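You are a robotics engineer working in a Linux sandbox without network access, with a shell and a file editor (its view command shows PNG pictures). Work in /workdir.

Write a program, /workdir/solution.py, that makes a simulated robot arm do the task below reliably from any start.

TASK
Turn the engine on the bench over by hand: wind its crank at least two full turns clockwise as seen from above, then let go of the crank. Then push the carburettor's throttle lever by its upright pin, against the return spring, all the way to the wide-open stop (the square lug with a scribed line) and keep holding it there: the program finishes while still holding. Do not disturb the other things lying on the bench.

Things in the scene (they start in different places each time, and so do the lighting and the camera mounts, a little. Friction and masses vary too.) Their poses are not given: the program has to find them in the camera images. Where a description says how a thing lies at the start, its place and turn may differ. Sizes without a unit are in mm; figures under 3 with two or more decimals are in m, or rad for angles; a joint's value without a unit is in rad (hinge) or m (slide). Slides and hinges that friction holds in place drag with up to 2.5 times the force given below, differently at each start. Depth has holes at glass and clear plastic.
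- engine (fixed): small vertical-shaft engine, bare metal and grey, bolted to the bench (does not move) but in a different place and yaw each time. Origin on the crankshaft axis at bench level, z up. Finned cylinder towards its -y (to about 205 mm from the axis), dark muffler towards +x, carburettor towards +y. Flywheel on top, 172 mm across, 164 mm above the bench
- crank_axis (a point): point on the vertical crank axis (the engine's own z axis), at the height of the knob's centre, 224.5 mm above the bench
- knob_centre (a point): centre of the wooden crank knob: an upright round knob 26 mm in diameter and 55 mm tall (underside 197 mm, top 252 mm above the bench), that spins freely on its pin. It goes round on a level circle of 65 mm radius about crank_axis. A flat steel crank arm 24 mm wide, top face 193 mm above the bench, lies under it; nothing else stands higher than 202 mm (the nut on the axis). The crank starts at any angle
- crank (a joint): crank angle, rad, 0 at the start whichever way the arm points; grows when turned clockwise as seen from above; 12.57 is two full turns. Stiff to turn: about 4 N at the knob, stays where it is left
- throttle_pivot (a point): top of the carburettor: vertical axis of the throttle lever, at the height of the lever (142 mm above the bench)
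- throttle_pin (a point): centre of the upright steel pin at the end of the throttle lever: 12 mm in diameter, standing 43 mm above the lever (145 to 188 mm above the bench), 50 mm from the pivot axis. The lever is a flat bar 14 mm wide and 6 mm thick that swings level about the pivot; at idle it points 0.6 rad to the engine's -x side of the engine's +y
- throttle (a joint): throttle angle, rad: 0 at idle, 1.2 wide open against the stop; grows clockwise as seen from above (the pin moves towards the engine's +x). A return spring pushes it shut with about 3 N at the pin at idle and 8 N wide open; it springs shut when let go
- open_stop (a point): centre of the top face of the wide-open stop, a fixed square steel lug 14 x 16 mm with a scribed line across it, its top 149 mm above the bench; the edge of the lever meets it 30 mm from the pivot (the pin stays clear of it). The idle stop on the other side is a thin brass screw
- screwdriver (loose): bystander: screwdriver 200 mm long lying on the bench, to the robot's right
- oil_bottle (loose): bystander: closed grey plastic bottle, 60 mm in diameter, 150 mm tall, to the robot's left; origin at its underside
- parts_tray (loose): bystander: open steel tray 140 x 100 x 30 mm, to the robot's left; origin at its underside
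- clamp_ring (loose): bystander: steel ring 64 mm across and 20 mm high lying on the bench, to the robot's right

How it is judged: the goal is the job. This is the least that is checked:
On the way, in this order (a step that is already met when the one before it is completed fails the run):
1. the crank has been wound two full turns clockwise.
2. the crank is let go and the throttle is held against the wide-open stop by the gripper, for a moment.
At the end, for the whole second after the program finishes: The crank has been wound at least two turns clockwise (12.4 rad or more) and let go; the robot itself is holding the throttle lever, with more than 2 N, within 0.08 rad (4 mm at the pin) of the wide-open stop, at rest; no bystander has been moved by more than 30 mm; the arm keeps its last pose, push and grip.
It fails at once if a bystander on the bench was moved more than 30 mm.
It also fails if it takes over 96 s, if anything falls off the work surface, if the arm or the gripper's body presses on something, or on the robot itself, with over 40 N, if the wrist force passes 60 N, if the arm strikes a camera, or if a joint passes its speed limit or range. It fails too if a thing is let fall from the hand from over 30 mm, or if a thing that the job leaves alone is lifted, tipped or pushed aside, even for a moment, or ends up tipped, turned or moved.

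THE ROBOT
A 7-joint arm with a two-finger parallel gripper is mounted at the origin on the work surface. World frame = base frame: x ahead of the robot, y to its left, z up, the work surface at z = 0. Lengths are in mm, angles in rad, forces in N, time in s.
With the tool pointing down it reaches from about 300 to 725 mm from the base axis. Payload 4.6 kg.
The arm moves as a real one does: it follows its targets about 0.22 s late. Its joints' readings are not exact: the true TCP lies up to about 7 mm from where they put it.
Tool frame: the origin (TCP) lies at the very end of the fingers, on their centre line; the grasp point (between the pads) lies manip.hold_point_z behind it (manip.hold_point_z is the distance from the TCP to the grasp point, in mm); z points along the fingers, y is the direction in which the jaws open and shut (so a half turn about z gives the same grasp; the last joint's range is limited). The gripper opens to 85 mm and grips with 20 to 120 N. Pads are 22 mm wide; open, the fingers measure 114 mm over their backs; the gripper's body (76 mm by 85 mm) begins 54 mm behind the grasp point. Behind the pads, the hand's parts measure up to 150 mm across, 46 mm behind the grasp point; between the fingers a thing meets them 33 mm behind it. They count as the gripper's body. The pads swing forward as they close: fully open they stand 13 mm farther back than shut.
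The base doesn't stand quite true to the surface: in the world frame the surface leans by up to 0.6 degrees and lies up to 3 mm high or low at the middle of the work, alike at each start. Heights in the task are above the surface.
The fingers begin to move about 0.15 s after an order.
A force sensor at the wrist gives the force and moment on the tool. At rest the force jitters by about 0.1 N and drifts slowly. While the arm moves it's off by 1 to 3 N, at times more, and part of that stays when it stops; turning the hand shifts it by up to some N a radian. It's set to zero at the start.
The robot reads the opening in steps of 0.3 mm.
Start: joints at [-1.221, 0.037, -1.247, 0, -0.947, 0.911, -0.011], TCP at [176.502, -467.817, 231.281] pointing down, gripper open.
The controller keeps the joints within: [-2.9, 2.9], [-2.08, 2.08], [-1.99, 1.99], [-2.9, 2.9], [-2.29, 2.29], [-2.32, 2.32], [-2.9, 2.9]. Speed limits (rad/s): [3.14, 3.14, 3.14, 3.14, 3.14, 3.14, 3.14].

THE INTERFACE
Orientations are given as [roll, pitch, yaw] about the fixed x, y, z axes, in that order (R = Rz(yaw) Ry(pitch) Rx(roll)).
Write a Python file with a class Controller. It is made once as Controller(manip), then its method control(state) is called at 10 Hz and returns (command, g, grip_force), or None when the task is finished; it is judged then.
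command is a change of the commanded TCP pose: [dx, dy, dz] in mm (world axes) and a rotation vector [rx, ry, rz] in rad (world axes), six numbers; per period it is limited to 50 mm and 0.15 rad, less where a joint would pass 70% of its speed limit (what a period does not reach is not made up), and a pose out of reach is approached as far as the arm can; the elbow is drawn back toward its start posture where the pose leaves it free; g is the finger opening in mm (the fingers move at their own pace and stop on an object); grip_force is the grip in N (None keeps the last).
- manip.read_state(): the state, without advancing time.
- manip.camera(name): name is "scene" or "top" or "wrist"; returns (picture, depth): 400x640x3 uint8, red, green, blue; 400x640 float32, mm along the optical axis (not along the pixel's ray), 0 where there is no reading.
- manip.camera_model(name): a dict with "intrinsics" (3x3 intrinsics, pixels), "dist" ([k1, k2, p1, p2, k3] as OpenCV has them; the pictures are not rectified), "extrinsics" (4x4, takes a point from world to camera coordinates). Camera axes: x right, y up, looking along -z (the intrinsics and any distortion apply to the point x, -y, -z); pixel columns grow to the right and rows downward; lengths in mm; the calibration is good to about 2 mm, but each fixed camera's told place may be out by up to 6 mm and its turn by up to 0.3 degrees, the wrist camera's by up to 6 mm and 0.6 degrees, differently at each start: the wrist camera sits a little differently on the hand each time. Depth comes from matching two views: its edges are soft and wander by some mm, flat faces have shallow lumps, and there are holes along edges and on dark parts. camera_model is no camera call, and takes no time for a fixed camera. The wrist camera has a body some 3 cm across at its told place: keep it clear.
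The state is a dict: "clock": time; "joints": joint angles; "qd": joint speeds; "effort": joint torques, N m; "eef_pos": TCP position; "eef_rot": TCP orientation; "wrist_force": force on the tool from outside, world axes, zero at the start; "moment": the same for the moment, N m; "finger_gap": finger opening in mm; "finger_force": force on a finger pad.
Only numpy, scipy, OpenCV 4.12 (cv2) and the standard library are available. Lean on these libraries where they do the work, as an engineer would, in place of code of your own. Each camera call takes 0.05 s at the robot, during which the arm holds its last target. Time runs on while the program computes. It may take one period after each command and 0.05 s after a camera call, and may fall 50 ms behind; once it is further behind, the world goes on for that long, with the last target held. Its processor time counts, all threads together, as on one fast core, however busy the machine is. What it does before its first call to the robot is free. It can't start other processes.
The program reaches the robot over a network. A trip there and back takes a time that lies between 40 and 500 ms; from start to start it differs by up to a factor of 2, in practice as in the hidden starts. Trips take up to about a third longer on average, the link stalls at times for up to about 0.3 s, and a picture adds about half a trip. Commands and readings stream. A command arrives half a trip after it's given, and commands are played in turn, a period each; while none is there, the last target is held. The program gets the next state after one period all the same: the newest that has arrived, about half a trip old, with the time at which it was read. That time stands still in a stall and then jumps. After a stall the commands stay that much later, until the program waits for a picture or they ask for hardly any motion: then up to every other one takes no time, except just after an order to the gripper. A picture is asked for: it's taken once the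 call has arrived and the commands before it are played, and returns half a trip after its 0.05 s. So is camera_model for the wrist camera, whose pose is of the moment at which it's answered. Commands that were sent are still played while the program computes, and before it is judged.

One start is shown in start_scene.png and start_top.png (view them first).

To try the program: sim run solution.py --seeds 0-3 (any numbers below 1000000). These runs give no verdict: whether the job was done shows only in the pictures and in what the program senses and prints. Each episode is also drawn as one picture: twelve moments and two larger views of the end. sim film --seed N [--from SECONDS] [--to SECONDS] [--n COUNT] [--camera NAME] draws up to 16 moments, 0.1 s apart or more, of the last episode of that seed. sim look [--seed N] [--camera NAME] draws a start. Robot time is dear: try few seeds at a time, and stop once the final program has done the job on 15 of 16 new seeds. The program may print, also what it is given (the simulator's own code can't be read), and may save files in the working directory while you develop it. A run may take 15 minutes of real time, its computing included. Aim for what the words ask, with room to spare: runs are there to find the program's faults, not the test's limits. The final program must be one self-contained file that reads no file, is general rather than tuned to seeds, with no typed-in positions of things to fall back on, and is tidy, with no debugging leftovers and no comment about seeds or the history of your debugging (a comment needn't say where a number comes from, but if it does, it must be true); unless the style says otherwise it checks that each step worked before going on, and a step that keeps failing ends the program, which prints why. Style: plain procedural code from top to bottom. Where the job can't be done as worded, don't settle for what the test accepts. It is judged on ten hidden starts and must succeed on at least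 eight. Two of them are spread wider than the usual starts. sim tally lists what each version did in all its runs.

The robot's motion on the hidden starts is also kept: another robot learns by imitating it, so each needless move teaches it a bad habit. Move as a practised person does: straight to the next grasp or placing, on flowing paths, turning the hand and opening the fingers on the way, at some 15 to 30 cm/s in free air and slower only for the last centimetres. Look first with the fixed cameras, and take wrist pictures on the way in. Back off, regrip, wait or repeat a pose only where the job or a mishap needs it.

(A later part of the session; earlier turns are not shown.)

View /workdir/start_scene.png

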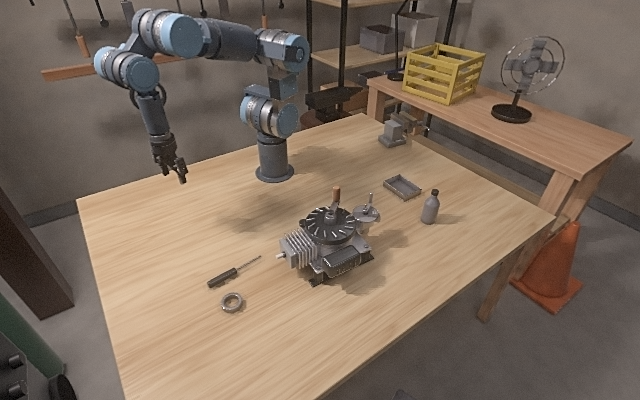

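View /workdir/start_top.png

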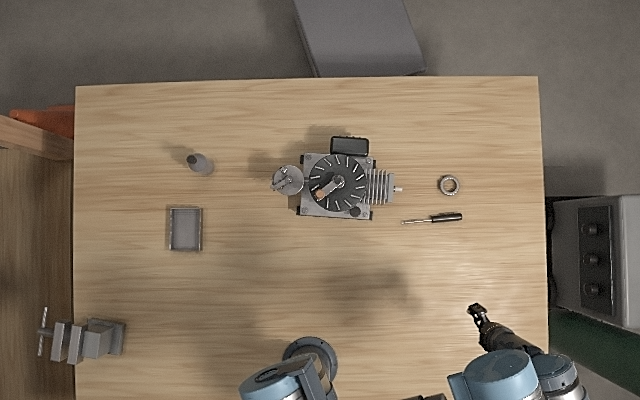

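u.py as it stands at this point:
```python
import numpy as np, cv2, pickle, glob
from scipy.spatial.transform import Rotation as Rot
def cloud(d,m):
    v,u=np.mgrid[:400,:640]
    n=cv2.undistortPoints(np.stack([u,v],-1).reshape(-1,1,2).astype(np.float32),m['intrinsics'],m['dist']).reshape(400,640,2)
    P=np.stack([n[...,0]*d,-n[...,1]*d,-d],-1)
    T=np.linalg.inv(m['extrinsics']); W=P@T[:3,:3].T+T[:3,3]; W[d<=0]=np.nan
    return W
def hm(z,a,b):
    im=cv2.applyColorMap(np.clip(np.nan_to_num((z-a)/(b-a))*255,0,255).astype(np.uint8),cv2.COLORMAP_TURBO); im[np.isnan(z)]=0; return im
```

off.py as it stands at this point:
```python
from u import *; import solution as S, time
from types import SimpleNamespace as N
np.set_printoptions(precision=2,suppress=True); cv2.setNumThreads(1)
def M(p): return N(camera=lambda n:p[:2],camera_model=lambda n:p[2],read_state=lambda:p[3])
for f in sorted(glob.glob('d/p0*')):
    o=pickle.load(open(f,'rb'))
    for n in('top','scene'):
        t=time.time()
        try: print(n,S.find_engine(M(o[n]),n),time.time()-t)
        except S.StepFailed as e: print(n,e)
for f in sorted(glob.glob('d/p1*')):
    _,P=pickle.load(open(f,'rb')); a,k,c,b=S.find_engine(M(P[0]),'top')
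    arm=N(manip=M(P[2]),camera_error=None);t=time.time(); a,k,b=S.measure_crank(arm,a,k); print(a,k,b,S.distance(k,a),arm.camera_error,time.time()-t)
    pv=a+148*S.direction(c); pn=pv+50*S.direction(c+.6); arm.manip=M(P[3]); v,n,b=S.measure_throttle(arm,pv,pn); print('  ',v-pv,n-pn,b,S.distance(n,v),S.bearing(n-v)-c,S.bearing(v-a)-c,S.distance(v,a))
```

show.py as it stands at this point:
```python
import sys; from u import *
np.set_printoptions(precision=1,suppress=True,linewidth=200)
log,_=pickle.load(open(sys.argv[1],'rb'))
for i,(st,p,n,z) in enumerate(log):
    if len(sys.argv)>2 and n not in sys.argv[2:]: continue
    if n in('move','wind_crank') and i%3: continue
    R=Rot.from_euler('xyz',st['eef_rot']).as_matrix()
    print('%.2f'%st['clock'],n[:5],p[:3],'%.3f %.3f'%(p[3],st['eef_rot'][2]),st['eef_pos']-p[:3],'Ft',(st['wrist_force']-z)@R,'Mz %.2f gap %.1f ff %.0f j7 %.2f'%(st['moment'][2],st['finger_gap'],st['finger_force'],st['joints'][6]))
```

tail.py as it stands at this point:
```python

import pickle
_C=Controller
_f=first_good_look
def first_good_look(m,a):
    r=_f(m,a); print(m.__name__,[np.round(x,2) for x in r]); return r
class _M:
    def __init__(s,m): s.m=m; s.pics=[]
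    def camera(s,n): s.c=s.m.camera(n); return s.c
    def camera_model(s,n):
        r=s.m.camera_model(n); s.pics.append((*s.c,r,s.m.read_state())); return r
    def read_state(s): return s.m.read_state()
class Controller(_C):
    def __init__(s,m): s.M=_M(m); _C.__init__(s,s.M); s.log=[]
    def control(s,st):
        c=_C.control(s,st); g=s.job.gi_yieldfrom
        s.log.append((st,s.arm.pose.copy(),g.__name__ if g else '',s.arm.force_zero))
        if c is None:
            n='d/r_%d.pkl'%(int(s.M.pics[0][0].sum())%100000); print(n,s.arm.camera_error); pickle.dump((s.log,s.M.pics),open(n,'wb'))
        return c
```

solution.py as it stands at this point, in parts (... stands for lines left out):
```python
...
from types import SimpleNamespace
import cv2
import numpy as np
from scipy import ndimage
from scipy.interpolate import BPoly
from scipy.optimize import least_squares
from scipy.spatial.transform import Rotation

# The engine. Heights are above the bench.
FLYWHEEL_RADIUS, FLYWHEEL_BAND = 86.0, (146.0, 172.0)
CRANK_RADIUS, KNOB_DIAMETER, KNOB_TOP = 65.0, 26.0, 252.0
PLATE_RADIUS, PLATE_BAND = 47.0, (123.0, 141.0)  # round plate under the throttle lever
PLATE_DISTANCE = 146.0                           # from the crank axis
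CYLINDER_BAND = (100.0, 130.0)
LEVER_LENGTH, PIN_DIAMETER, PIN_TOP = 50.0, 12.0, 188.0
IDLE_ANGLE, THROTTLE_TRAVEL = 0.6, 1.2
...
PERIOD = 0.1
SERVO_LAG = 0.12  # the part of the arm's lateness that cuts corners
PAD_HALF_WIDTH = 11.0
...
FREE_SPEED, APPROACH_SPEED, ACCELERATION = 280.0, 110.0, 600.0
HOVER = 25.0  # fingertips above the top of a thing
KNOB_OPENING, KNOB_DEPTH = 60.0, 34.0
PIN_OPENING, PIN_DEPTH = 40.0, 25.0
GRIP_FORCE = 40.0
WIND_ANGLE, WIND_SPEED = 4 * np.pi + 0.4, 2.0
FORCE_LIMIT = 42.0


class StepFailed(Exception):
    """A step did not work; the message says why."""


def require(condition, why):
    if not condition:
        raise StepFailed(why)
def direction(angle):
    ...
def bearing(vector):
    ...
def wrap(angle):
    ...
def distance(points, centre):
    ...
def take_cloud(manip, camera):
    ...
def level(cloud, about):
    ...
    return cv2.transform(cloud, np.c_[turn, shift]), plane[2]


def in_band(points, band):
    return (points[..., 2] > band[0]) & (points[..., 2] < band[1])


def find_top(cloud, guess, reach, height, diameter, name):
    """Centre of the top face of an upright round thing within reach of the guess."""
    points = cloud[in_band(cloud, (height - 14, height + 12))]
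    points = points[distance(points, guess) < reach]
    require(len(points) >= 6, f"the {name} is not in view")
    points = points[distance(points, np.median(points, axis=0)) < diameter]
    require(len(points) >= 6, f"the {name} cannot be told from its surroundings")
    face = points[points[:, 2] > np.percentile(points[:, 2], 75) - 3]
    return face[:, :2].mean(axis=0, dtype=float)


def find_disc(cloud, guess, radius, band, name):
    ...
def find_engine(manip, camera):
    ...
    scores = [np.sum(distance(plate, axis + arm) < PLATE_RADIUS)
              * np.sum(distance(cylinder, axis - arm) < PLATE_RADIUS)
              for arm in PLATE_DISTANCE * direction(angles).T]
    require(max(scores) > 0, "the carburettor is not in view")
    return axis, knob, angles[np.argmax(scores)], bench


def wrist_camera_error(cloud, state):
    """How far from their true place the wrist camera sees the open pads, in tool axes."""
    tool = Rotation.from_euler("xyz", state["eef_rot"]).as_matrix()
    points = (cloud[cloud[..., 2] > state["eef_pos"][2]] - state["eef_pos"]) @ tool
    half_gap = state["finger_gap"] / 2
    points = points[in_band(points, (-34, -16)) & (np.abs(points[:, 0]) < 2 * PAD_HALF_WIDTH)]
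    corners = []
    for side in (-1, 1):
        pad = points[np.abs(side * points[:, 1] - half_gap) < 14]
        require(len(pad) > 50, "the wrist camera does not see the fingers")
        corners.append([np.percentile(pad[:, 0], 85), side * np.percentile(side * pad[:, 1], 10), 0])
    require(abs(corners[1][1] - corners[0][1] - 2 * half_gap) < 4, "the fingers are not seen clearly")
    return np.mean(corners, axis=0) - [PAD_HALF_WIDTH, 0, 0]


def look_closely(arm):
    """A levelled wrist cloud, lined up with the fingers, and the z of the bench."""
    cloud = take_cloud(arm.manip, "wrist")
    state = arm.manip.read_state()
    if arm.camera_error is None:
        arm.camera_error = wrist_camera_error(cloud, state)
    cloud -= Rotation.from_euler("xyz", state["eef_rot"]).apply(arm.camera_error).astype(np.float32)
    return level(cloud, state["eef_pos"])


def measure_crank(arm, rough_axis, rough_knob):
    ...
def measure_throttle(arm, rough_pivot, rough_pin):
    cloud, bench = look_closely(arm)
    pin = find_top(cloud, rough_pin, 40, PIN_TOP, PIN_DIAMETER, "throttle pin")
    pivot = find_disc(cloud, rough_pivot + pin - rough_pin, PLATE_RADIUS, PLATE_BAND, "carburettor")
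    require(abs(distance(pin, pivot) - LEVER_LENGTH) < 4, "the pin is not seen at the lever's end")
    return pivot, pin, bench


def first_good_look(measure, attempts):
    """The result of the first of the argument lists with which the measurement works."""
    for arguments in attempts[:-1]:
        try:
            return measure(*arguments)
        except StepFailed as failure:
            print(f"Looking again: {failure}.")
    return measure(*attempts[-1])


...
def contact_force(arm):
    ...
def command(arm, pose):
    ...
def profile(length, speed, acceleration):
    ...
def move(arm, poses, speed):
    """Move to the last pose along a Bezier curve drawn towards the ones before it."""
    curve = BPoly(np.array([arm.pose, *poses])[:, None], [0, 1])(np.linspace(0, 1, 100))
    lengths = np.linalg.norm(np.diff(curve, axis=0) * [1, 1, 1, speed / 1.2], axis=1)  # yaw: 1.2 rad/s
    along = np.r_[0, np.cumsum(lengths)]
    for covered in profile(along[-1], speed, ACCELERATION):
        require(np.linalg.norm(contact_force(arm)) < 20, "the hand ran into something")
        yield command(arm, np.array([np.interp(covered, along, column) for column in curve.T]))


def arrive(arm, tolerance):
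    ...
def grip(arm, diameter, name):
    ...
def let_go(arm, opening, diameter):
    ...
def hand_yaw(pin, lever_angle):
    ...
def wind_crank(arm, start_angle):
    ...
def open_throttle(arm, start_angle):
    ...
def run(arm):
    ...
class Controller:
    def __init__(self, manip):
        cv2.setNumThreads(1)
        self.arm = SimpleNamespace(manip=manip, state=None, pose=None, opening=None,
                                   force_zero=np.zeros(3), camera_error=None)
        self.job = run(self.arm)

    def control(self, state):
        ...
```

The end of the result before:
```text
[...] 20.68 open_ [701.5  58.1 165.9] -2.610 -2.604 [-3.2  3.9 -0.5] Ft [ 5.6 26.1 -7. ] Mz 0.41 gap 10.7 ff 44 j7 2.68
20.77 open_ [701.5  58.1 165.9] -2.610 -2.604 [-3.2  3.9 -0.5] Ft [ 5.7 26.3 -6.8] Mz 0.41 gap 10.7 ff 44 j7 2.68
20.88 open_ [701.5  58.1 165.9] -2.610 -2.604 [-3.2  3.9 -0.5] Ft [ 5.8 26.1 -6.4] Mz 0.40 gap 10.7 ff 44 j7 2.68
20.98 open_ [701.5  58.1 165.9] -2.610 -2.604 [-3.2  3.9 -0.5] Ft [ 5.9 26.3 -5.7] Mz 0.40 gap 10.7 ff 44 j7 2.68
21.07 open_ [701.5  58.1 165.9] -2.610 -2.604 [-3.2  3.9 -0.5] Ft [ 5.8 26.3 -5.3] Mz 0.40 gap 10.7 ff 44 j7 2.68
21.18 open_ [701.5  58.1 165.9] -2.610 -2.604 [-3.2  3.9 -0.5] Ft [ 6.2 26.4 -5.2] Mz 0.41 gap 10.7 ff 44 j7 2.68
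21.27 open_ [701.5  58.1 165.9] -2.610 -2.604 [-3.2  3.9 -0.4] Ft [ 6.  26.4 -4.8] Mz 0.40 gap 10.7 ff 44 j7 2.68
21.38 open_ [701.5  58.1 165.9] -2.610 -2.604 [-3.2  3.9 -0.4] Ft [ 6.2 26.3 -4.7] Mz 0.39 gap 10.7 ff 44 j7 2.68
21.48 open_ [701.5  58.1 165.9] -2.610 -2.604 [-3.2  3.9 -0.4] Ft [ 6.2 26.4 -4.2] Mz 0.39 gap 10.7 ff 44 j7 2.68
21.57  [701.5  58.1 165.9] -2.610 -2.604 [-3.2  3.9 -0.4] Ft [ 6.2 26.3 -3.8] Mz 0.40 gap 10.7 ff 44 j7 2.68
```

```bash
cd /workdir; python3 - <<'E'
s=open('solution.py').read()
def rep(a,b):
    global s
    assert s.count(a)==1,a
    s=s.replace(a,b)
def between(a,b,new):
    global s
    i=s.index(a); j=s.index(b,i); s=s[:i]+new+s[j:]
between('# The engine. Heights','class StepFailed','''# The engine. Heights are above the bench. The crank and the throttle each have an upright
# handle that swings about the centre of a level disc: the flywheel, the carburettor's top plate.
CRANK = SimpleNamespace(handle="knob", radius=65.0, diameter=26.0, top=252.0, grip_depth=34.0,
                        disc="flywheel", disc_radius=86.0, disc_band=(146.0, 172.0))
THROTTLE = SimpleNamespace(handle="throttle pin", radius=50.0, diameter=12.0, top=188.0, grip_depth=25.0,
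                           disc="carburettor", disc_radius=47.0, disc_band=(123.0, 141.0))
PIVOT_DISTANCE = 146.0  # throttle pivot from the crank axis
CYLINDER_BAND = (100.0, 130.0)
IDLE_ANGLE, THROTTLE_TRAVEL = 0.6, 1.2

# The robot.
PERIOD = 0.1
SERVO_LAG = 0.12  # the part of the arm's lateness that cuts corners
PAD_HALF_WIDTH = 11.0
LAST_JOINT_ROOM = 2.5

# How the job is done.
FREE_SPEED, APPROACH_SPEED, ACCELERATION = 280.0, 110.0, 600.0
HOVER = 25.0  # fingertips above a handle's top for the wrist picture
OPENING, GRIP_FORCE = 60.0, 40.0
WIND_ANGLE = 4 * np.pi + 0.4
WIND_SPEED, THROTTLE_SPEED, SWING_ACCELERATION = 2.0, 0.9, 2.5
GIVE_RADIAL, GIVE_VERTICAL = 0.015, 0.008  # mm per N and period
CREEP_STEP = 0.008  # rad per period while feeling for the stop
STOP_FORCE = 6.0  # rise above the spring's force that shows the stop
BUMP_FORCE, BIND_FORCE = 20.0, 45.0


''')
between('def find_top(','def wrist_camera_error','''def find_handle(cloud, lever, guess, reach):
    """Centre of the top face of the lever's handle, within reach of the guess."""
    points = cloud[in_band(cloud, (lever.top - 14, lever.top + 12))]
    points = points[distance(points, guess) < reach]
    require(len(points) >= 6, f"the {lever.handle} is not in view")
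    points = points[distance(points, np.median(points, axis=0)) < lever.diameter]
    require(len(points) >= 6, f"the {lever.handle} cannot be told from its surroundings")
    face = points[points[:, 2] > np.percentile(points[:, 2], 75) - 3]
    return face[:, :2].mean(axis=0, dtype=float)


def find_disc(cloud, lever, guess):
    """Centre of the disc under the lever, from the part of its rim that is in view."""
    mask = ndimage.binary_fill_holes(in_band(cloud, lever.disc_band))
    rim = cloud[mask & ~ndimage.binary_erosion(mask, border_value=1)].astype(float)
    circle = np.r_[guess, lever.disc_radius]
    for window in (12, 5, 2.5):
        near = rim[np.abs(distance(rim, circle) - circle[2]) < window]
        require(len(near) > 60, f"the {lever.disc} is not in view")
        circle = least_squares(lambda c: np.r_[distance(near, c) - c[2], c[2] - lever.disc_radius],
                               circle, loss="cauchy", f_scale=window / 4).x
    require(abs(circle[2] - lever.disc_radius) < 4, f"the {lever.disc} does not have the expected size")
    return circle[:2]


def find_engine(manip, camera):
    """Rough crank axis, knob and bearing of the carburettor, from a fixed camera."""
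    cloud, _ = level(take_cloud(manip, camera), np.zeros(3))
    points = cloud[in_band(cloud, (CYLINDER_BAND[0], CRANK.top + 12))]

    # The flywheel is where a disc of its size is best filled on a map of the high points.
    cell = 8.0
    edges = np.arange(-1000, 1000 + cell, cell)
    high = points[points[:, 2] > CRANK.disc_band[0]]
    filled = np.histogram2d(high[:, 0], high[:, 1], [edges, edges])[0] > 0
    disc = cv2.getStructuringElement(cv2.MORPH_ELLIPSE, (2 * round(CRANK.disc_radius / cell) + 1,) * 2)
    share = cv2.filter2D(filled.astype(np.float32), -1, disc / disc.sum())
    require(share.max() > 0.5, "the flywheel is not in view")
    best = edges[list(np.unravel_index(share.argmax(), share.shape))]
    cells = edges[np.argwhere(filled)]
    axis = cells[distance(cells, best) < CRANK.disc_radius + cell].mean(axis=0) + cell / 2
    knob = find_handle(points, CRANK, axis, CRANK.radius + CRANK.diameter)

    # The carburettor lies to one side of it, the slightly lower cylinder opposite.
    plate = points[in_band(points, np.add(THROTTLE.disc_band, 4))]
    cylinder = points[in_band(points, CYLINDER_BAND)]
    angles = np.linspace(-np.pi, np.pi, 180, endpoint=False)
    scores = [np.sum(distance(plate, axis + offset) < THROTTLE.disc_radius)
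              * np.sum(distance(cylinder, axis - offset) < THROTTLE.disc_radius)
              for offset in PIVOT_DISTANCE * direction(angles).T]
    require(max(scores) > 0, "the carburettor is not in view")
    return axis, knob, angles[np.argmax(scores)]


''')
between('def look_closely','def first_good_look','''def measure_lever(arm, lever, rough_axis, rough_handle):
    """The lever's axis and handle and the z of the bench, from the wrist camera."""
    cloud = take_cloud(arm.manip, "wrist")
    state = arm.manip.read_state()
    error = Rotation.from_euler("xyz", state["eef_rot"]).apply(wrist_camera_error(cloud, state))
    cloud, bench = level(cloud - error.astype(np.float32), state["eef_pos"])
    handle = find_handle(cloud, lever, rough_handle, 40)
    axis = find_disc(cloud, lever, rough_axis + handle - rough_handle)
    require(abs(distance(handle, axis) - lever.radius) < 4, f"the {lever.handle} is not seen on its circle")
    return axis, handle, bench


''')
rep('< 20, "the hand ran','< BUMP_FORCE, "the hand ran')
between('def grip(','class Controller','''def close_on(arm, lever):
    """Close the fingers; tells whether the lever's handle is between them."""
    arm.opening = 0.0
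    for _ in range(20):
        if arm.state["finger_gap"] > lever.diameter + 8:
            arm.force_zero = arm.state["wrist_force"]
        if arm.state["finger_force"] > GRIP_FORCE / 2 and abs(arm.state["finger_gap"] - lever.diameter) < 3:
            return True
        yield command(arm, arm.pose)
    return False


def let_go(arm, lever):
    arm.opening = OPENING
    for _ in range(25):
        yield command(arm, arm.pose)
        if arm.state["finger_gap"] > lever.diameter + 3:
            return
    raise StepFailed("the fingers did not open")


def take_hold(arm, lever, axis, handle):
    """From above the handle: measure it, go down and grip it. Returns the measurement."""
    above = arm.pose
    for attempt in range(3):
        if attempt:
            print(f"Missed the {lever.handle}, trying again.")
            yield from let_go(arm, lever)
            yield from move(arm, [above], APPROACH_SPEED)
        yield from arrive(arm, 3)
        axis, handle, bench = first_good_look(measure_lever, [(arm, lever, axis, handle)] * 3)
        top, yaw = bench + lever.top, above[3]
        yield from move(arm, [np.r_[handle, top + 10, yaw], np.r_[handle, top - lever.grip_depth, yaw]],
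                        APPROACH_SPEED)
        yield from arrive(arm, 20)  # the hand is down by the time the fingers meet the handle
        if (yield from close_on(arm, lever)):
            return axis, handle, bench
    raise StepFailed(f"the fingers do not close on the {lever.handle}")


def hand_yaw(pin, lever_angle):
    """Yaw with the jaws across the lever, as far as that leaves the last joint room for the swing."""
    last_joint = (bearing(pin) - lever_angle + 1) % np.pi - 1
    return bearing(pin) - min(last_joint, LAST_JOINT_ROOM - THROTTLE_TRAVEL)


def begin_swing(arm, lever, angle):
    """The circle on which the hand carries a gripped handle that points along the angle."""
    centre = arm.pose[:3] - np.r_[lever.radius * direction(angle), 0]
    return SimpleNamespace(lever=lever, centre=centre, start=angle, yaw=arm.pose[3],
                           ordered=0.0, turned=0.0, push=0.0)


def swing_to(arm, swing, angle, hand_turn):
    """One period of a clockwise swing; updates how far it has turned and how hard the hand pushes."""
    lever = swing.lever
    radius = lever.radius * np.hypot(1, SERVO_LAG * (angle - swing.ordered) / PERIOD)
    swing.ordered = angle
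    place = swing.centre + np.r_[radius * direction(swing.start - angle), 0]
    yield command(arm, np.r_[place, swing.yaw - hand_turn])

    force = contact_force(arm)
    require(np.linalg.norm(force) < BIND_FORCE, f"the {lever.handle} takes too much force")
    require(abs(arm.state["finger_gap"] - lever.diameter) < 5, f"the {lever.handle} slipped out")
    hand_angle = bearing(arm.state["eef_pos"] - swing.centre)
    swing.turned += wrap(swing.start - hand_angle - swing.turned)
    swing.push = force[:2] @ direction(hand_angle + np.pi / 2)

    # The circle gives way to forces across its path.
    outward = direction(hand_angle)
    swing.centre += np.r_[GIVE_RADIAL * (force[:2] @ outward) * outward, GIVE_VERTICAL * force[2]]


def wind_crank(arm, start_angle):
    """Carry the knob round; it spins on its pin, so the hand need not turn."""
    swing = begin_swing(arm, CRANK, start_angle)
    for angle in profile(WIND_ANGLE, WIND_SPEED, SWING_ACCELERATION):
        yield from swing_to(arm, swing, angle, 0)
    for _ in range(20):
        if swing.turned > WIND_ANGLE - 0.25:
            print("The crank is wound past two turns.")
            return
        yield from swing_to(arm, swing, WIND_ANGLE, 0)
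    raise StepFailed(f"the crank stopped at {swing.turned:.2f} rad")


def open_throttle(arm, start_angle):
    """Swing the pin, the hand turning with it, until the lever bears steadily on its stop."""
    swing = begin_swing(arm, THROTTLE, start_angle)
    free_pushes = []
    for angle in profile(THROTTLE_TRAVEL + 0.02, THROTTLE_SPEED, SWING_ACCELERATION):
        yield from swing_to(arm, swing, angle, angle)
        if swing.turned < THROTTLE_TRAVEL - 0.1:
            free_pushes.append(swing.push)
    spring = np.median(free_pushes[-4:])

    steady, clock = 0, None
    for _ in range(80):
        fresh, clock = arm.state["clock"] != clock, arm.state["clock"]
        if fresh and swing.push - spring > STOP_FORCE and swing.turned > THROTTLE_TRAVEL - 0.07:
            steady += 1
        elif fresh:
            steady, angle = 0, angle + CREEP_STEP
        require(angle < THROTTLE_TRAVEL + 0.3, "the throttle's stop was not felt")
        if steady > 6:
            print(f"Holding the throttle on its stop: swung {swing.turned:.2f} rad, "
                  f"pressing {swing.push - spring:.0f} N beyond the spring.")
            return
        yield from swing_to(arm, swing, angle, angle)
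    raise StepFailed("the throttle does not settle on its stop")


# ---------------------------------------------------------------- the job

def run(arm):
    arm.pose = np.r_[arm.state["eef_pos"], arm.state["eef_rot"][2]]

    # Find the engine with a fixed camera. One yaw of the hand serves both handles.
    axis, knob, carburettor = first_good_look(
        find_engine, [(arm.manip, camera) for camera in ("top", "top", "scene")])
    to_pivot = PIVOT_DISTANCE * direction(carburettor)
    to_pin = to_pivot + THROTTLE.radius * direction(carburettor + IDLE_ANGLE)
    yaw = hand_yaw(axis + to_pin, carburettor + IDLE_ANGLE)

    # Go over the knob and grip it.
    height = CRANK.top + HOVER
    yield from move(arm, [np.r_[(arm.pose[:2] + 3 * knob) / 4, height + 30, yaw],
                          np.r_[knob, height, yaw]], FREE_SPEED)
    axis, knob, bench = yield from take_hold(arm, CRANK, axis, knob)

    # Wind the crank and let go of it.
    yield from wind_crank(arm, bearing(knob - axis))
    yield from let_go(arm, CRANK)

    # Rise off the knob, arc over to the throttle pin and grip it.
    pivot, pin = axis + to_pivot, axis + to_pin
    clear = np.r_[arm.pose[:2], bench + height + 10, yaw]
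    yield from move(arm, [clear, clear, np.r_[pin, clear[2:]],
                          np.r_[pin, bench + THROTTLE.top + HOVER, yaw]], FREE_SPEED)
    pivot, pin, _ = yield from take_hold(arm, THROTTLE, pivot, pin)

    # Open the throttle and finish while holding it.
    yield from open_throttle(arm, bearing(pin - pivot))


''')
rep('''pose=None, opening=None,
                                   force_zero=np.zeros(3), camera_error=None)''','''pose=None, opening=OPENING, force_zero=np.zeros(3))''')
open('solution.py','w').write(s)
t=open('tail.py').read().replace("print(n,s.arm.camera_error);","print(n,{k:round(max(np.linalg.norm(a['wrist_force']-z) for a,p,q,z in s.log if q==k)) for k in dict.fromkeys(l[2] for l in s.log)},'j7',st['joints'][6].round(2));")
open('tail.py','w').write(t)
E
cat > off.py <<'E'
from u import *; import solution as S
from types import SimpleNamespace as N
np.set_printoptions(precision=1,suppress=True)
def M(p): return N(camera=lambda n:p[:2],camera_model=lambda n:p[2],read_state=lambda:p[3])
for f in sorted(glob.glob('d/r_*')):
    _,P=pickle.load(open(f,'rb')); a0,k0,c=S.find_engine(M(P[0]),'top')
    a,k,b=S.measure_lever(N(manip=M(P[1])),S.CRANK,a0,k0)
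    pv=a+146*S.direction(c); pn=pv+50*S.direction(c+.6); v,n,b=S.measure_lever(N(manip=M(P[-1])),S.THROTTLE,pv,pn)
    print(f,a,'yaw %.2f'%(c-np.pi/2),'guess',a-(a0+k-k0),v-(pv+n-pn),n-pn,'R %.1f L %.1f'%(S.distance(k,a),S.distance(n,v)),*[S.wrist_camera_error(S.take_cloud(M(p),''),p[3])[:2] for p in P[1:]])
E
python3 off.py && cat solution.py tail.py > dev.py && sim run dev.py --seeds 1-3
```

```text
d/r_97321.pkl [ 618.1 -106.7] yaw -0.31 guess [-1.7  3.2] [1.5 1.9] [-5.1 -0.9] R 64.0 L 48.6 [-3.6  2.2] [-3.6  2.4]
seed 1: ran (20.45 s, 0.19 s of it while the program computed)
  peaks (forces smoothed over 0.04 s; joint_speed as a share of its limit): {'wrist_N': 16.33, 'joint_speed': 0.27}
  printed:
    find_engine [array([574.3, -49.4]), array([625.  , -79.13]), np.float64(1.61)]
    measure_lever [array([581.63, -57.6 ]), array([638.11, -89.53]), np.float64(2.52)]
    The crank is wound past two turns.
    measure_lever [array([574.68,  89.75]), array([543.91, 128.17]), np.float64(-0.42)]
    Holding the throttle on its stop: swung 1.22 rad, pressing 11 N beyond the spring.
    d/r_44633.pkl {'move': 2, 'take_hold': 1, 'wind_crank': 14, 'let_go': 9, 'open_throttle': 19, '': 18} j7 2.41
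seed 2: ran (19.57 s, 0.19 s of it while the program computed)
  peaks (forces smoothed over 0.04 s; joint_speed as a share of its limit): {'wrist_N': 17.33, 'joint_speed': 0.26}
  printed:
    find_engine [array([553.8 , -97.27]), array([487.91, -87.76]), np.float64(1.08)]
    measure_lever [array([549.29, -96.59]), array([485.33, -89.97]), np.float64(0.16)]
    The crank is wound past two turns.
    measure_lever [array([615.12,  33.79]), array([608.91,  82.09]), np.float64(-0.9)]
    Holding the throttle on its stop: swung 1.20 rad, pressing 11 N beyond the spring.
    d/r_4833.pkl {'move': 2, 'take_hold': 1, 'wind_crank': 16, 'let_go': 7, 'open_throttle': 18, '': 17} j7 2.5
seed 3: ran (19.93 s, 0.17 s of it while the program computed)
  peaks (forces smoothed over 0.04 s; joint_speed as a share of its limit): {'wrist_N': 17.16, 'joint_speed': 0.28}
  printed:
    find_engine [array([ 474.17, -130.42]), array([ 440.41, -184.59]), np.float64(1.57)]
    measure_lever [array([ 475.88, -126.12]), array([ 441.74, -181.44]), np.float64(4.0)]
    The crank is wound past two turns.
    measure_lever [array([477.43,  21.46]), array([448.93,  61.09]), np.float64(1.59)]
    Holding the throttle on its stop: swung 1.23 rad, pressing 11 N beyond the spring.
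    d/r_42880.pkl {'move': 2, 'take_hold': 1, 'wind_crank': 23, 'let_go': 11, 'open_throttle': 17, '': 16} j7 2.34
seed 1 drawn, picture: /workdir/pics/film_11_1.png
seed 2 drawn, picture: /workdir/pics/film_11_2.png
seed 3 drawn, picture: /workdir/pics/film_11_3.png
3 run
```

View /workdir/pics/film_11_3.png

```bash
cd /workdir; python3 off.py; python3 show.py d/r_42880.pkl take_hold open_throttle wind_crank; sim film --seed 3 --from 12 --to 20 --n 12 --camera wrist
```

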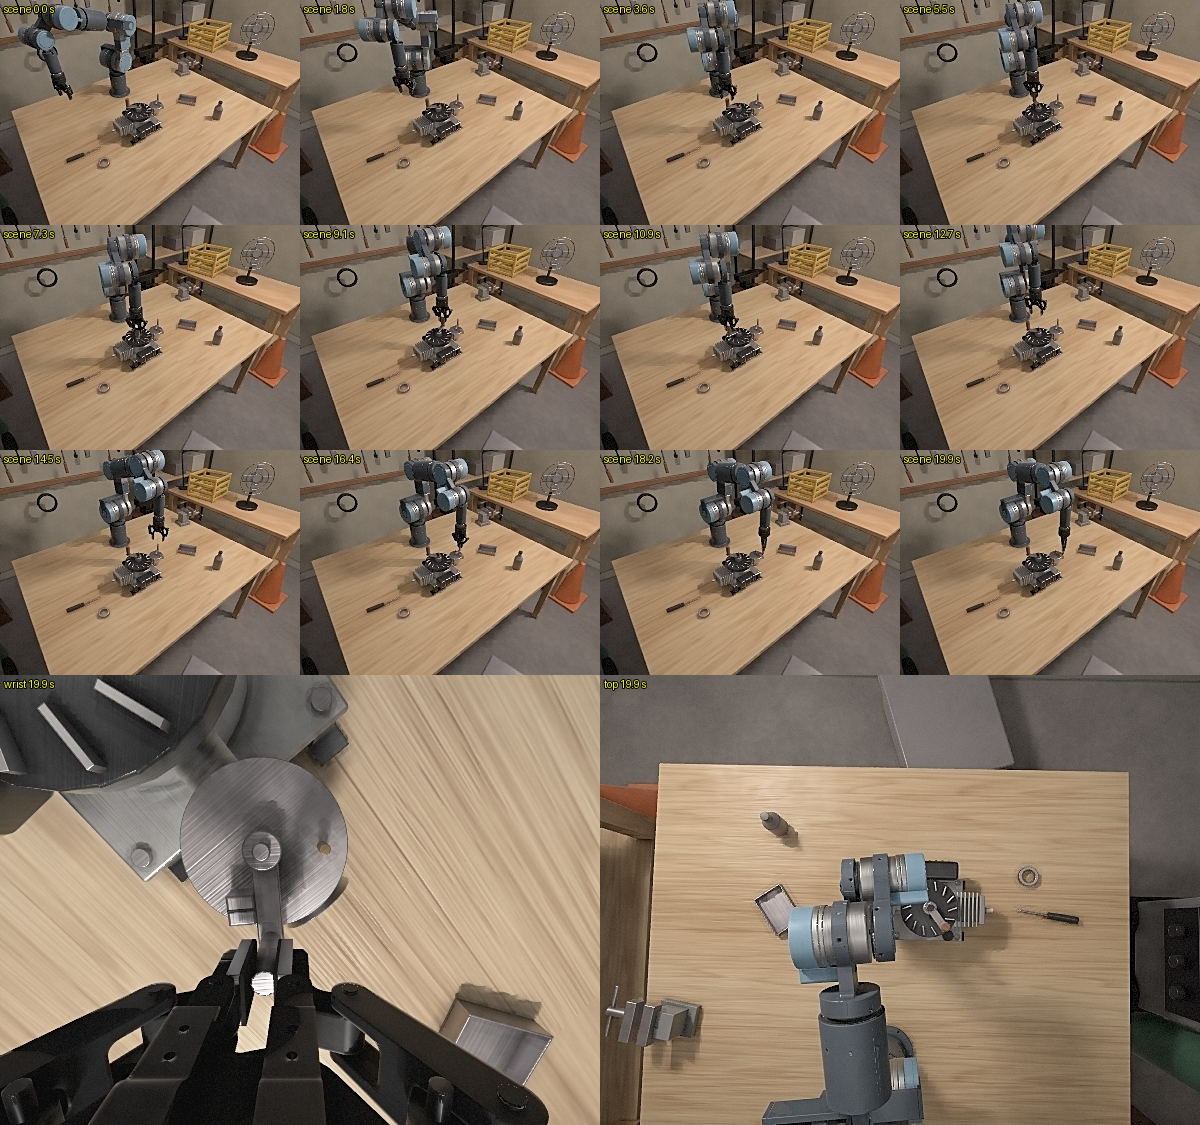

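```text
d/r_42880.pkl [ 475.9 -126.1] yaw 0.00 guess [0.4 1.2] [0.3 1.6] [ 1.3 -0.1] R 65.0 L 48.8 [0.1 0.6] [0.1 0.5]
d/r_44633.pkl [581.6 -57.6] yaw 0.03 guess [-5.8  2.2] [1.1 1.8] [-2.9 -0.5] R 64.9 L 49.2 [-2.8 -3.6] [-2.8 -3.6]
d/r_4833.pkl [549.3 -96.6] yaw -0.49 guess [-1.9  2.9] [0.7 1.4] [-3.4  0.1] R 64.3 L 48.7 [-4.6  1.1] [-4.6  1.1]
d/r_97321.pkl [ 618.1 -106.7] yaw -0.31 guess [-1.7  3.2] [1.5 1.9] [-5.1 -0.9] R 64.0 L 48.6 [-3.6  2.2] [-3.6  2.4]
2.20 take_ [ 440.4 -184.6  277. ] -0.971 -0.976 [-19.4 -20.9   4.8] Ft [-0.6 -0.6  0.3] Mz -0.00 gap 60.1 ff 0 j7 0.51
2.31 take_ [ 440.4 -184.6  277. ] -0.971 -0.972 [ -9.6 -10.    2.6] Ft [ 0.1 -0.8  0.5] Mz -0.02 gap 60.1 ff 0 j7 0.54
2.41 take_ [ 440.4 -184.6  277. ] -0.971 -0.971 [-4.4 -4.5  1.3] Ft [-0.1  0.2 -0.6] Mz -0.01 gap 60.1 ff 0 j7 0.55
2.51 take_ [ 440.6 -184.1  274.8] -0.971 -0.971 [-2.2 -2.5  2.9] Ft [-0.1  0.2  0.3] Mz 0.00 gap 60.1 ff 0 j7 0.56
2.96 take_ [ 441.1 -183.   268. ] -0.971 -0.971 [-0.7 -1.8  9.3] Ft [ 0.   0.3 -0.1] Mz 0.00 gap 60.1 ff 0 j7 0.56
3.06 take_ [ 441.4 -182.3  258.8] -0.971 -0.971 [-1.  -2.5 18.5] Ft [-0.3  0.3  0.1] Mz -0.00 gap 60.1 ff 0 j7 0.56
3.15 take_ [ 441.6 -181.9  249.6] -0.971 -0.971 [-1.1 -2.7 27.2] Ft [-0.3  0.3 -0.2] Mz -0.01 gap 60.1 ff 0 j7 0.56
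3.25 take_ [ 441.7 -181.6  240.4] -0.971 -0.971 [-0.8 -2.5 32.9] Ft [ 0.1  0.1 -0. ] Mz 0.01 gap 60.1 ff 0 j7 0.56
3.36 take_ [ 441.7 -181.5  231.2] -0.971 -0.971 [-0.5 -1.8 35.3] Ft [0.3 0.6 0.2] Mz -0.01 gap 60.1 ff 0 j7 0.57
3.46 take_ [ 441.7 -181.4  224.3] -0.971 -0.971 [-0.3 -1.2 34.1] Ft [-0.5  0.4  0.1] Mz -0.01 gap 60.1 ff 0 j7 0.57
3.56 take_ [ 441.7 -181.4  222. ] -0.971 -0.971 [-0.2 -0.7 27.7] Ft [-0.6  0.4 -0.4] Mz -0.00 gap 60.1 ff 0 j7 0.57
3.66 take_ [ 441.7 -181.4  222. ] -0.971 -0.971 [-0.1 -0.4 18.8] Ft [0. 0. 0.] Mz 0.00 gap 60.1 ff 0 j7 0.57
3.76 take_ [ 441.7 -181.4  222. ] -0.971 -0.971 [-0.  -0.3 10.8] Ft [0. 0. 0.] Mz -0.01 gap 60.1 ff 0 j7 0.57
3.86 take_ [ 441.7 -181.4  222. ] -0.971 -0.971 [-0.1 -0.2  5.2] Ft [0. 0. 0.] Mz -0.01 gap 60.1 ff 0 j7 0.57
3.96 take_ [ 441.7 -181.4  222. ] -0.971 -0.971 [ 0.  -0.2  2.3] Ft [0. 0. 0.] Mz 0.00 gap 52.9 ff 0 j7 0.57
4.05 take_ [ 441.7 -181.4  222. ] -0.971 -0.971 [ 0.1 -0.2  1.2] Ft [0. 0. 0.] Mz -0.00 gap 39.2 ff 0 j7 0.57
4.16 wind_ [ 441.5 -181.3  222. ] -0.971 -0.971 [ 0.2 -0.5  0.8] Ft [ -0.6  12.1 -19.7] Mz 0.04 gap 24.8 ff 39 j7 0.57
4.46 wind_ [ 433.9 -176.2  222.2] -0.971 -0.971 [ 7.7 -5.8  0.7] Ft [-2.7  2.8 -9.3] Mz 0.01 gap 24.8 ff 39 j7 0.57
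4.75 wind_ [ 414.9 -153.2  222.3] -0.971 -0.972 [ 24.4 -27.2   0.7] Ft [ 8.2  1.1 -0.7] Mz -0.00 gap 24.6 ff 39 j7 0.57
5.05 wind_ [ 409.9 -114.5  222.2] -0.971 -0.972 [ 13.7 -50.2   0.6] Ft [8.  3.1 5.7] Mz 0.00 gap 24.6 ff 39 j7 0.59
5.35 wind_ [427.9 -79.6 222. ] -0.971 -0.972 [-16.3 -51.6   0.4] Ft [6.3 3.5 8.8] Mz 0.01 gap 24.6 ff 40 j7 0.65
5.66 wind_ [462.7 -60.9 221.9] -0.971 -0.972 [-42.2 -32.6   0.1] Ft [5.  5.7 1. ] Mz 0.03 gap 24.6 ff 41 j7 0.74
5.96 wind_ [501.9 -65.  222. ] -0.971 -0.971 [-53.9  -3.2  -0. ] Ft [-6.2  6.2 -4.7] Mz -0.00 gap 24.6 ff 41 j7 0.81
6.26 wind_ [532.  -90.  222.1] -0.971 -0.970 [-45.7  27.9   0.1] Ft [-12.4  -1.2  -5.8] Mz -0.03 gap 24.6 ff 41 j7 0.83
6.55 wind_ [ 542.5 -127.9  222.3] -0.971 -0.970 [-22.3  50.    0.3] Ft [-7.8  0.2 -8.5] Mz -0.03 gap 24.6 ff 42 j7 0.81
6.86 wind_ [ 529.8 -165.2  222.5] -0.971 -0.969 [10.2 53.2  0.6] Ft [ -7.1  -3.9 -11.3] Mz -0.01 gap 24.6 ff 42 j7 0.75
7.16 wind_ [ 498.3 -188.8  222.8] -0.971 -0.969 [38.7 38.4  0.7] Ft [-5.  -5.4 -6.3] Mz -0.02 gap 24.6 ff 41 j7 0.69
7.46 wind_ [ 459.  -190.7  222.9] -0.971 -0.970 [54.1 10.3  0.8] Ft [ 3.1 -7.3 -0.3] Mz -0.02 gap 24.6 ff 41 j7 0.62
7.76 wind_ [ 425.6 -170.3  222.7] -0.971 -0.971 [ 50.6 -21.4   0.8] Ft [11.5 -0.7  7.7] Mz -0.00 gap 24.6 ff 40 j7 0.58
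8.05 wind_ [ 409.4 -134.6  222.5] -0.971 -0.972 [ 30.3 -46.    0.7] Ft [ 8.6  0.5 11.1] Mz 0.00 gap 24.6 ff 40 j7 0.57
8.36 wind_ [416.4 -95.9 222.2] -0.971 -0.972 [ -0.9 -53.6   0.4] Ft [ 7.1  2.9 12.1] Mz 0.01 gap 24.6 ff 40 j7 0.61
8.66 wind_ [444.  -67.9 222. ] -0.971 -0.972 [-30.6 -43.7   0.3] Ft [4.4 5.2 9.7] Mz 0.02 gap 24.6 ff 40 j7 0.70
8.96 wind_ [482.7 -60.2 221.9] -0.971 -0.972 [-50.5 -18.9  -0. ] Ft [-0.8  6.8 -1.9] Mz 0.02 gap 24.6 ff 41 j7 0.78
9.26 wind_ [518.8 -75.4 222.1] -0.971 -0.970 [-52.3  13.1  -0. ] Ft [-12.2   2.6  -5.8] Mz -0.02 gap 24.6 ff 42 j7 0.83
9.56 wind_ [ 540.  -108.3  222.2] -0.971 -0.970 [-35.1  40.7   0.2] Ft [-7.2  1.3 -7.6] Mz -0.03 gap 24.6 ff 42 j7 0.82
9.86 wind_ [ 538.9 -147.7  222.4] -0.971 -0.969 [-5.9 53.7  0.4] Ft [ -7.1  -2.  -10.3] Mz -0.03 gap 24.6 ff 42 j7 0.78
10.16 wind_ [ 515.8 -179.5  222.7] -0.971 -0.969 [25.6 48.   0.6] Ft [ -4.9  -5.7 -10.7] Mz -0.02 gap 24.6 ff 42 j7 0.72
10.46 wind_ [ 478.7 -192.8  222.9] -0.971 -0.970 [48.5 25.6  0.8] Ft [-1.4 -6.4 -4.2] Mz -0.03 gap 24.6 ff 42 j7 0.65
10.76 wind_ [ 442.1 -183.6  222.8] -0.971 -0.970 [53.6 -5.3  0.9] Ft [ 8.2 -5.5  5.4] Mz -0.02 gap 24.6 ff 41 j7 0.60
11.05 wind_ [ 425.1 -167.8  222.6] -0.971 -0.972 [ 32.9 -21.4   0.8] Ft [11.   2.2  9.2] Mz -0.00 gap 24.6 ff 40 j7 0.57
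11.35 wind_ [ 422.8 -164.3  222.4] -0.971 -0.971 [  9.5 -10.6   0.6] Ft [ 6.2 -1.5  9.4] Mz -0.00 gap 24.6 ff 40 j7 0.58
13.36 take_ [447.6  61.1 217. ] -0.971 -0.970 [ -1.7 -16.3  25.9] Ft [-0.1 -0.3 -1. ] Mz 0.00 gap 60.1 ff 0 j7 1.06
13.46 take_ [447.6  61.1 217. ] -0.971 -0.970 [-0.7 -7.6 15.1] Ft [ 0.1 -1.   0.2] Mz -0.00 gap 60.1 ff 0 j7 1.08
13.56 take_ [447.6  61.1 217. ] -0.971 -0.970 [-0.5 -3.4  7.4] Ft [-0.1  0.2  1.5] Mz -0.00 gap 60.1 ff 0 j7 1.09
13.65 take_ [447.6  61.1 217. ] -0.971 -0.971 [-0.3 -1.6  3.6] Ft [ 0.2 -0.6  0.6] Mz -0.00 gap 60.1 ff 0 j7 1.09
13.75 take_ [447.8  61.1 214.4] -0.971 -0.971 [-0.3 -0.8  4.4] Ft [ 0.2  0.2 -0.3] Mz -0.01 gap 60.1 ff 0 j7 1.09
14.22 take_ [448.2  61.1 206.5] -0.971 -0.971 [-0.6 -0.1 10.8] Ft [ 0.2 -0.2 -0. ] Mz 0.00 gap 60.1 ff 0 j7 1.09
14.32 take_ [448.6  61.1 196. ] -0.971 -0.971 [-0.9 -0.1 21.2] Ft [-0.  -0.1 -0. ] Mz -0.01 gap 60.1 ff 0 j7 1.09
14.43 take_ [448.8  61.1 185.6] -0.971 -0.971 [-1.  -0.  30.4] Ft [-0.1 -0.6 -0.4] Mz -0.00 gap 60.1 ff 0 j7 1.09
14.53 take_ [448.9  61.1 175.1] -0.971 -0.971 [-0.8 -0.  37.3] Ft [-0.3 -0.6 -0. ] Mz 0.00 gap 60.1 ff 0 j7 1.09
14.62 take_ [448.9  61.1 167.2] -0.971 -0.971 [-0.5  0.  38.2] Ft [ 0.4 -0.2 -0.2] Mz 0.00 gap 60.1 ff 0 j7 1.09
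14.72 take_ [448.9  61.1 164.6] -0.971 -0.971 [-0.3  0.1 31.8] Ft [-0.1  0.2 -0.4] Mz 0.01 gap 60.1 ff 0 j7 1.09
14.83 take_ [448.9  61.1 164.6] -0.971 -0.971 [-0.1  0.1 21.2] Ft [ 0.1  0.7 -0. ] Mz 0.00 gap 60.1 ff 0 j7 1.09
14.93 take_ [448.9  61.1 164.6] -0.971 -0.971 [-0.1  0.1 12.4] Ft [0. 0. 0.] Mz -0.01 gap 60.1 ff 0 j7 1.09
15.03 take_ [448.9  61.1 164.6] -0.971 -0.971 [-0.1  0.1  6. ] Ft [0. 0. 0.] Mz -0.01 gap 60.1 ff 0 j7 1.09
15.13 take_ [448.9  61.1 164.6] -0.971 -0.971 [-0.1  0.1  2.7] Ft [0. 0. 0.] Mz 0.00 gap 60.1 ff 0 j7 1.09
15.23 take_ [448.9  61.1 164.6] -0.971 -0.971 [0.  0.1 1.3] Ft [0. 0. 0.] Mz 0.01 gap 54.2 ff 0 j7 1.09
15.33 take_ [448.9  61.1 164.6] -0.971 -0.971 [0.1 0.1 0.7] Ft [0. 0. 0.] Mz -0.01 gap 39.2 ff 0 j7 1.09
15.43 take_ [448.9  61.1 164.6] -0.971 -0.971 [ 0.1 -0.1  0.5] Ft [0. 0. 0.] Mz -0.01 gap 24.3 ff 0 j7 1.09
15.53 open_ [449.2  61.3 164.6] -0.978 -0.971 [-0.2 -0.3  0.4] Ft [-3.  -0.3 -6.9] Mz -0.02 gap 10.7 ff 43 j7 1.09
15.63 open_ [450.4  62.2 164.6] -1.007 -0.971 [-1.3 -1.2  0.3] Ft [-3.9  0.3 -7.4] Mz -0.01 gap 10.7 ff 43 j7 1.09
15.73 open_ [452.8  63.9 164.7] -1.065 -0.971 [-3.7 -2.9  0.3] Ft [-4.1  0.7 -7.2] Mz -0.02 gap 10.7 ff 43 j7 1.09
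15.83 open_ [456.2  65.9 164.8] -1.145 -0.973 [-7.1 -4.9  0.2] Ft [-5.4  1.6 -8.2] Mz 0.02 gap 10.7 ff 43 j7 1.10
15.93 open_ [460.1  67.8 164.9] -1.232 -0.987 [-10.7  -6.6  -0.1] Ft [ -8.4   2.4 -14.7] Mz 0.05 gap 10.7 ff 44 j7 1.11
16.02 open_ [464.2  69.2 165. ] -1.319 -1.016 [-13.6  -7.3  -0.1] Ft [ -7.8   3.  -13.1] Mz 0.05 gap 10.7 ff 44 j7 1.14
16.13 open_ [468.4  70.3 165.1] -1.407 -1.074 [-15.4  -6.9  -0.2] Ft [ -6.3   2.9 -12. ] Mz 0.05 gap 10.7 ff 43 j7 1.20
16.23 open_ [472.7  71.  165.2] -1.494 -1.145 [-16.5  -5.9  -0.3] Ft [ -3.3   2.5 -11.8] Mz 0.04 gap 10.7 ff 43 j7 1.27
16.33 open_ [477.1  71.3 165.3] -1.581 -1.225 [-17.2  -4.6  -0.3] Ft [-1.3  3.3 -9.5] Mz 0.06 gap 10.7 ff 43 j7 1.36
16.43 open_ [481.5  71.1 165.3] -1.668 -1.309 [-17.6  -3.1  -0.4] Ft [ 0.2  4.2 -8.8] Mz 0.08 gap 10.7 ff 43 j7 1.44
16.53 open_ [485.8  70.6 165.4] -1.755 -1.395 [-17.9  -1.6  -0.4] Ft [ 1.4  3.6 -7.7] Mz 0.09 gap 10.7 ff 43 j7 1.53
16.62 open_ [490.1  69.7 165.5] -1.842 -1.475 [-18.3  -0.1  -0.4] Ft [ 1.8  3.8 -7.8] Mz 0.10 gap 10.7 ff 43 j7 1.61
16.73 open_ [494.3  68.3 165.5] -1.929 -1.568 [-18.    1.6  -0.5] Ft [ 6.4  3.2 -6.7] Mz 0.13 gap 10.7 ff 43 j7 1.70
16.82 open_ [498.4  66.6 165.6] -2.017 -1.648 [-18.2   3.2  -0.5] Ft [ 6.8  3.1 -5.9] Mz 0.13 gap 10.7 ff 43 j7 1.78
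16.93 open_ [502.   64.7 165.6] -2.096 -1.735 [-17.5   4.7  -0.5] Ft [ 6.4  3.8 -7.2] Mz 0.16 gap 10.7 ff 43 j7 1.87
17.03 open_ [504.4  63.  165.7] -2.154 -1.829 [-15.4   5.4  -0.5] Ft [ 7.   3.4 -7.8] Mz 0.18 gap 10.7 ff 43 j7 1.96
17.13 open_ [505.5  62.1 165.7] -2.184 -1.916 [-12.4   5.2  -0.5] Ft [ 6.6  3.5 -6.7] Mz 0.19 gap 10.7 ff 43 j7 2.04
17.23 open_ [505.8  61.8 165.8] -2.191 -2.000 [-8.8  4.  -0.6] Ft [ 6.6  3.1 -6.8] Mz 0.19 gap 10.7 ff 43 j7 2.12
17.33 open_ [506.1  61.5 165.8] -2.199 -2.073 [-5.8  2.7 -0.6] Ft [ 5.9  3.5 -7. ] Mz 0.18 gap 10.7 ff 43 j7 2.19
17.43 open_ [506.4  61.2 165.9] -2.207 -2.128 [-3.7  1.6 -0.6] Ft [ 5.1  4.2 -6.9] Mz 0.16 gap 10.7 ff 43 j7 2.24
17.53 open_ [506.6  60.9 165.9] -2.215 -2.161 [-2.6  1.  -0.6] Ft [ 4.4  4.2 -6.4] Mz 0.16 gap 10.7 ff 43 j7 2.27
17.62 open_ [506.9  60.6 166. ] -2.223 -2.179 [-2.2  0.8 -0.6] Ft [ 3.8  4.3 -5.8] Mz 0.17 gap 10.7 ff 43 j7 2.29
17.73 open_ [507.2  60.3 166. ] -2.231 -2.192 [-1.9  0.6 -0.6] Ft [ 2.4  4.9 -5.5] Mz 0.18 gap 10.7 ff 43 j7 2.30
17.83 open_ [507.6  60.1 166.1] -2.239 -2.202 [-2.2  0.8 -0.7] Ft [ 1.7  8.3 -6. ] Mz 0.23 gap 10.7 ff 43 j7 2.31
17.93 open_ [507.5  60.1 166.1] -2.239 -2.210 [-2.1  0.8 -0.8] Ft [ 0.9 10.  -6.2] Mz 0.28 gap 10.7 ff 43 j7 2.32
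18.02 open_ [507.5  60.1 166.2] -2.239 -2.218 [-2.1  0.7 -0.8] Ft [ 1.  11.8 -6.6] Mz 0.31 gap 10.7 ff 43 j7 2.33
18.13 open_ [507.5  60.1 166.2] -2.239 -2.226 [-2.   0.7 -0.9] Ft [ 1.1 13.6 -6.9] Mz 0.36 gap 10.7 ff 44 j7 2.33
18.23 open_ [507.5  60.1 166.3] -2.239 -2.231 [-2.   0.7 -0.9] Ft [ 0.7 14.5 -7.1] Mz 0.39 gap 10.7 ff 44 j7 2.34
18.32 open_ [507.5  60.1 166.4] -2.239 -2.233 [-2.   0.6 -1. ] Ft [ 0.7 15.  -6.6] Mz 0.41 gap 10.7 ff 44 j7 2.34
18.43 open_ [507.5  60.1 166.4] -2.239 -2.234 [-2.   0.6 -1. ] Ft [ 0.9 15.1 -6.1] Mz 0.40 gap 10.7 ff 44 j7 2.34
picture: /workdir/pics/part_0_3.png
```

```bash
cd /workdir; cat > v6.py <<'E'
from u import *; import solution as S
from types import SimpleNamespace as N
for f in sorted(glob.glob('d/p0*')):
    o=pickle.load(open(f,'rb'))
    for n in('top','scene'):
        p=o[n]; c,_=S.level(S.take_cloud(N(camera=lambda n:p[:2],camera_model=lambda n:p[2]),n),np.zeros(3))
        h=c[S.in_band(c,(146,264))]; e=np.arange(-1000,1008,8.); F=np.histogram2d(h[:,0],h[:,1],[e,e])[0]>0
        d=cv2.getStructuringElement(cv2.MORPH_ELLIPSE,(23,23)); s=cv2.filter2D(F.astype('f4'),-1,d/d.sum())
        i,j=np.unravel_index(s.argmax(),s.shape); m=s.max(); s[i-22:i+22,j-22:j+22]=0
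        print(n,m,s.max(),e[list(np.unravel_index(s.argmax(),s.shape))])
for e in (-1.4,-1,-.7,0,.7,1.2): print(e,[round(S.hand_yaw(np.array([500,y]),e+2.17),2) for y in(-50,100,300)],round(e-.97,2))
E
python3 v6.py; sed -n 150,235p solution.py; sim run solution.py --seeds 100-103
```

```text
top 0.872818 0.0872818 [ 160. -504.]
scene 0.7655861 0.3491272 [-880.  968.]
top 0.90523696 0.05735661 [560. 120.]
scene 0.78304243 0.34663343 [-992.  960.]
top 0.87531173 0.10224439 [ 176. -520.]
scene 0.85286784 0.35660848 [-904.  976.]
top 0.872818 0.059850376 [ 32. -32.]
scene 0.82044894 0.39152122 [-936.  992.]
-1.4 [np.float64(0.77), np.float64(0.77), np.float64(0.77)] -2.37
-1 [np.float64(-1.4), np.float64(1.17), np.float64(1.17)] -1.97
-0.7 [np.float64(-1.4), np.float64(-1.1), np.float64(1.47)] -1.67
0 [np.float64(-0.97), np.float64(-0.97), np.float64(-0.76)] -0.97
0.7 [np.float64(-0.27), np.float64(-0.27), np.float64(-0.27)] -0.27
1.2 [np.float64(0.23), np.float64(0.23), np.float64(0.23)] 0.23
              for offset in PIVOT_DISTANCE * direction(angles).T]
    require(max(scores) > 0, "the carburettor is not in view")
    return axis, knob, angles[np.argmax(scores)]


def wrist_camera_error(cloud, state):
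    """How far from their true place the wrist camera sees the open pads, in tool axes."""
    tool = Rotation.from_euler("xyz", state["eef_rot"]).as_matrix()
    points = (cloud[cloud[..., 2] > state["eef_pos"][2]] - state["eef_pos"]) @ tool
    half_gap = state["finger_gap"] / 2
    points = points[in_band(points, (-34, -16)) & (np.abs(points[:, 0]) < 2 * PAD_HALF_WIDTH)]
    corners = []
    for side in (-1, 1):
        pad = points[np.abs(side * points[:, 1] - half_gap) < 14]
        require(len(pad) > 50, "the wrist camera does not see the fingers")
        corners.append([np.percentile(pad[:, 0], 85), side * np.percentile(side * pad[:, 1], 10), 0])
    require(abs(corners[1][1] - corners[0][1] - 2 * half_gap) < 4, "the fingers are not seen clearly")
    return np.mean(corners, axis=0) - [PAD_HALF_WIDTH, 0, 0]


def measure_lever(arm, lever, rough_axis, rough_handle):
    """The lever's axis and handle and the z of the bench, from the wrist camera."""
    cloud = take_cloud(arm.manip, "wrist")
    state = arm.manip.read_state()
    error = Rotation.from_euler("xyz", state["eef_rot"]).apply(wrist_camera_error(cloud, state))
    cloud, bench = level(cloud - error.astype(np.float32), state["eef_pos"])
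    handle = find_handle(cloud, lever, rough_handle, 40)
    axis = find_disc(cloud, lever, rough_axis + handle - rough_handle)
    require(abs(distance(handle, axis) - lever.radius) < 4, f"the {lever.handle} is not seen on its circle")
    return axis, handle, bench


def first_good_look(measure, attempts):
    """The result of the first of the argument lists with which the measurement works."""
    for arguments in attempts[:-1]:
        try:
            return measure(*arguments)
        except StepFailed as failure:
            print(f"Looking again: {failure}.")
    return measure(*attempts[-1])


# ---------------------------------------------------------------- moving

def contact_force(arm):
    return arm.state["wrist_force"] - arm.force_zero


def command(arm, pose):
    """One period's order: the way from the last commanded pose to this one."""
    step, arm.pose = pose - arm.pose, np.array(pose)
    return [*step[:3], 0, 0, step[3]], arm.opening, GRIP_FORCE


def profile(length, speed, acceleration):
    """Distance covered after each period, with a smooth start and stop."""
    ramp = min(speed / acceleration, np.sqrt(length / acceleration))
    window = np.hanning(int(np.ceil(ramp / PERIOD)) + 3)[1:-1]
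    steps = np.convolve(np.ones(int(np.ceil(length / speed / PERIOD))), window)
    return length * np.cumsum(steps) / steps.sum()


def move(arm, poses, speed):
    """Move to the last pose along a Bezier curve drawn towards the ones before it."""
    curve = BPoly(np.array([arm.pose, *poses])[:, None], [0, 1])(np.linspace(0, 1, 100))
    lengths = np.linalg.norm(np.diff(curve, axis=0) * [1, 1, 1, speed / 1.2], axis=1)  # yaw: 1.2 rad/s
    along = np.r_[0, np.cumsum(lengths)]
    for covered in profile(along[-1], speed, ACCELERATION):
        require(np.linalg.norm(contact_force(arm)) < BUMP_FORCE, "the hand ran into something")
        yield command(arm, np.array([np.interp(covered, along, column) for column in curve.T]))


def arrive(arm, tolerance):
    """Let the arm catch up with its commanded pose."""
    for _ in range(25):
        if np.linalg.norm(arm.state["eef_pos"] - arm.pose[:3]) < tolerance:
            return
        yield command(arm, arm.pose)
    raise StepFailed("the arm does not reach its target")


def close_on(arm, lever):
    """Close the fingers; tells whether the lever's handle is between them."""
    arm.opening = 0.0
    for _ in range(20):
        if arm.state["finger_gap"] > lever.diameter + 8:
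seed 100: ran (20.02 s, 0.2 s of it while the program computed)
  peaks (forces smoothed over 0.04 s; joint_speed as a share of its limit): {'wrist_N': 18.77, 'joint_speed': 0.26}
  printed:
    The crank is wound past two turns.
    Holding the throttle on its stop: swung 1.21 rad, pressing 11 N beyond the spring.
seed 101: ran (21.43 s, 0.19 s of it while the program computed)
  peaks (forces smoothed over 0.04 s; joint_speed as a share of its limit): {'wrist_N': 18.07, 'joint_speed': 0.29}
  printed:
    The crank is wound past two turns.
    Holding the throttle on its stop: swung 1.22 rad, pressing 12 N beyond the spring.
seed 102: ran (20.54 s, 0.2 s of it while the program computed)
  peaks (forces smoothed over 0.04 s; joint_speed as a share of its limit): {'wrist_N': 17.62, 'joint_speed': 0.27}
  printed:
    The crank is wound past two turns.
    Holding the throttle on its stop: swung 1.22 rad, pressing 12 N beyond the spring.
seed 103: ran (19.83 s, 0.21 s of it while the program computed)
  peaks (forces smoothed over 0.04 s; joint_speed as a share of its limit): {'wrist_N': 17.52, 'joint_speed': 0.28}
  printed:
    The crank is wound past two turns.
    Holding the throttle on its stop: swung 1.22 rad, pressing 12 N beyond the spring.
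seed 100 drawn, picture: /workdir/pics/film_15_100.png
seed 101 drawn, picture: /workdir/pics/film_15_101.png
seed 102 drawn, picture: /workdir/pics/film_15_102.png
seed 103 drawn, picture: /workdir/pics/film_15_103.png
4 run
```

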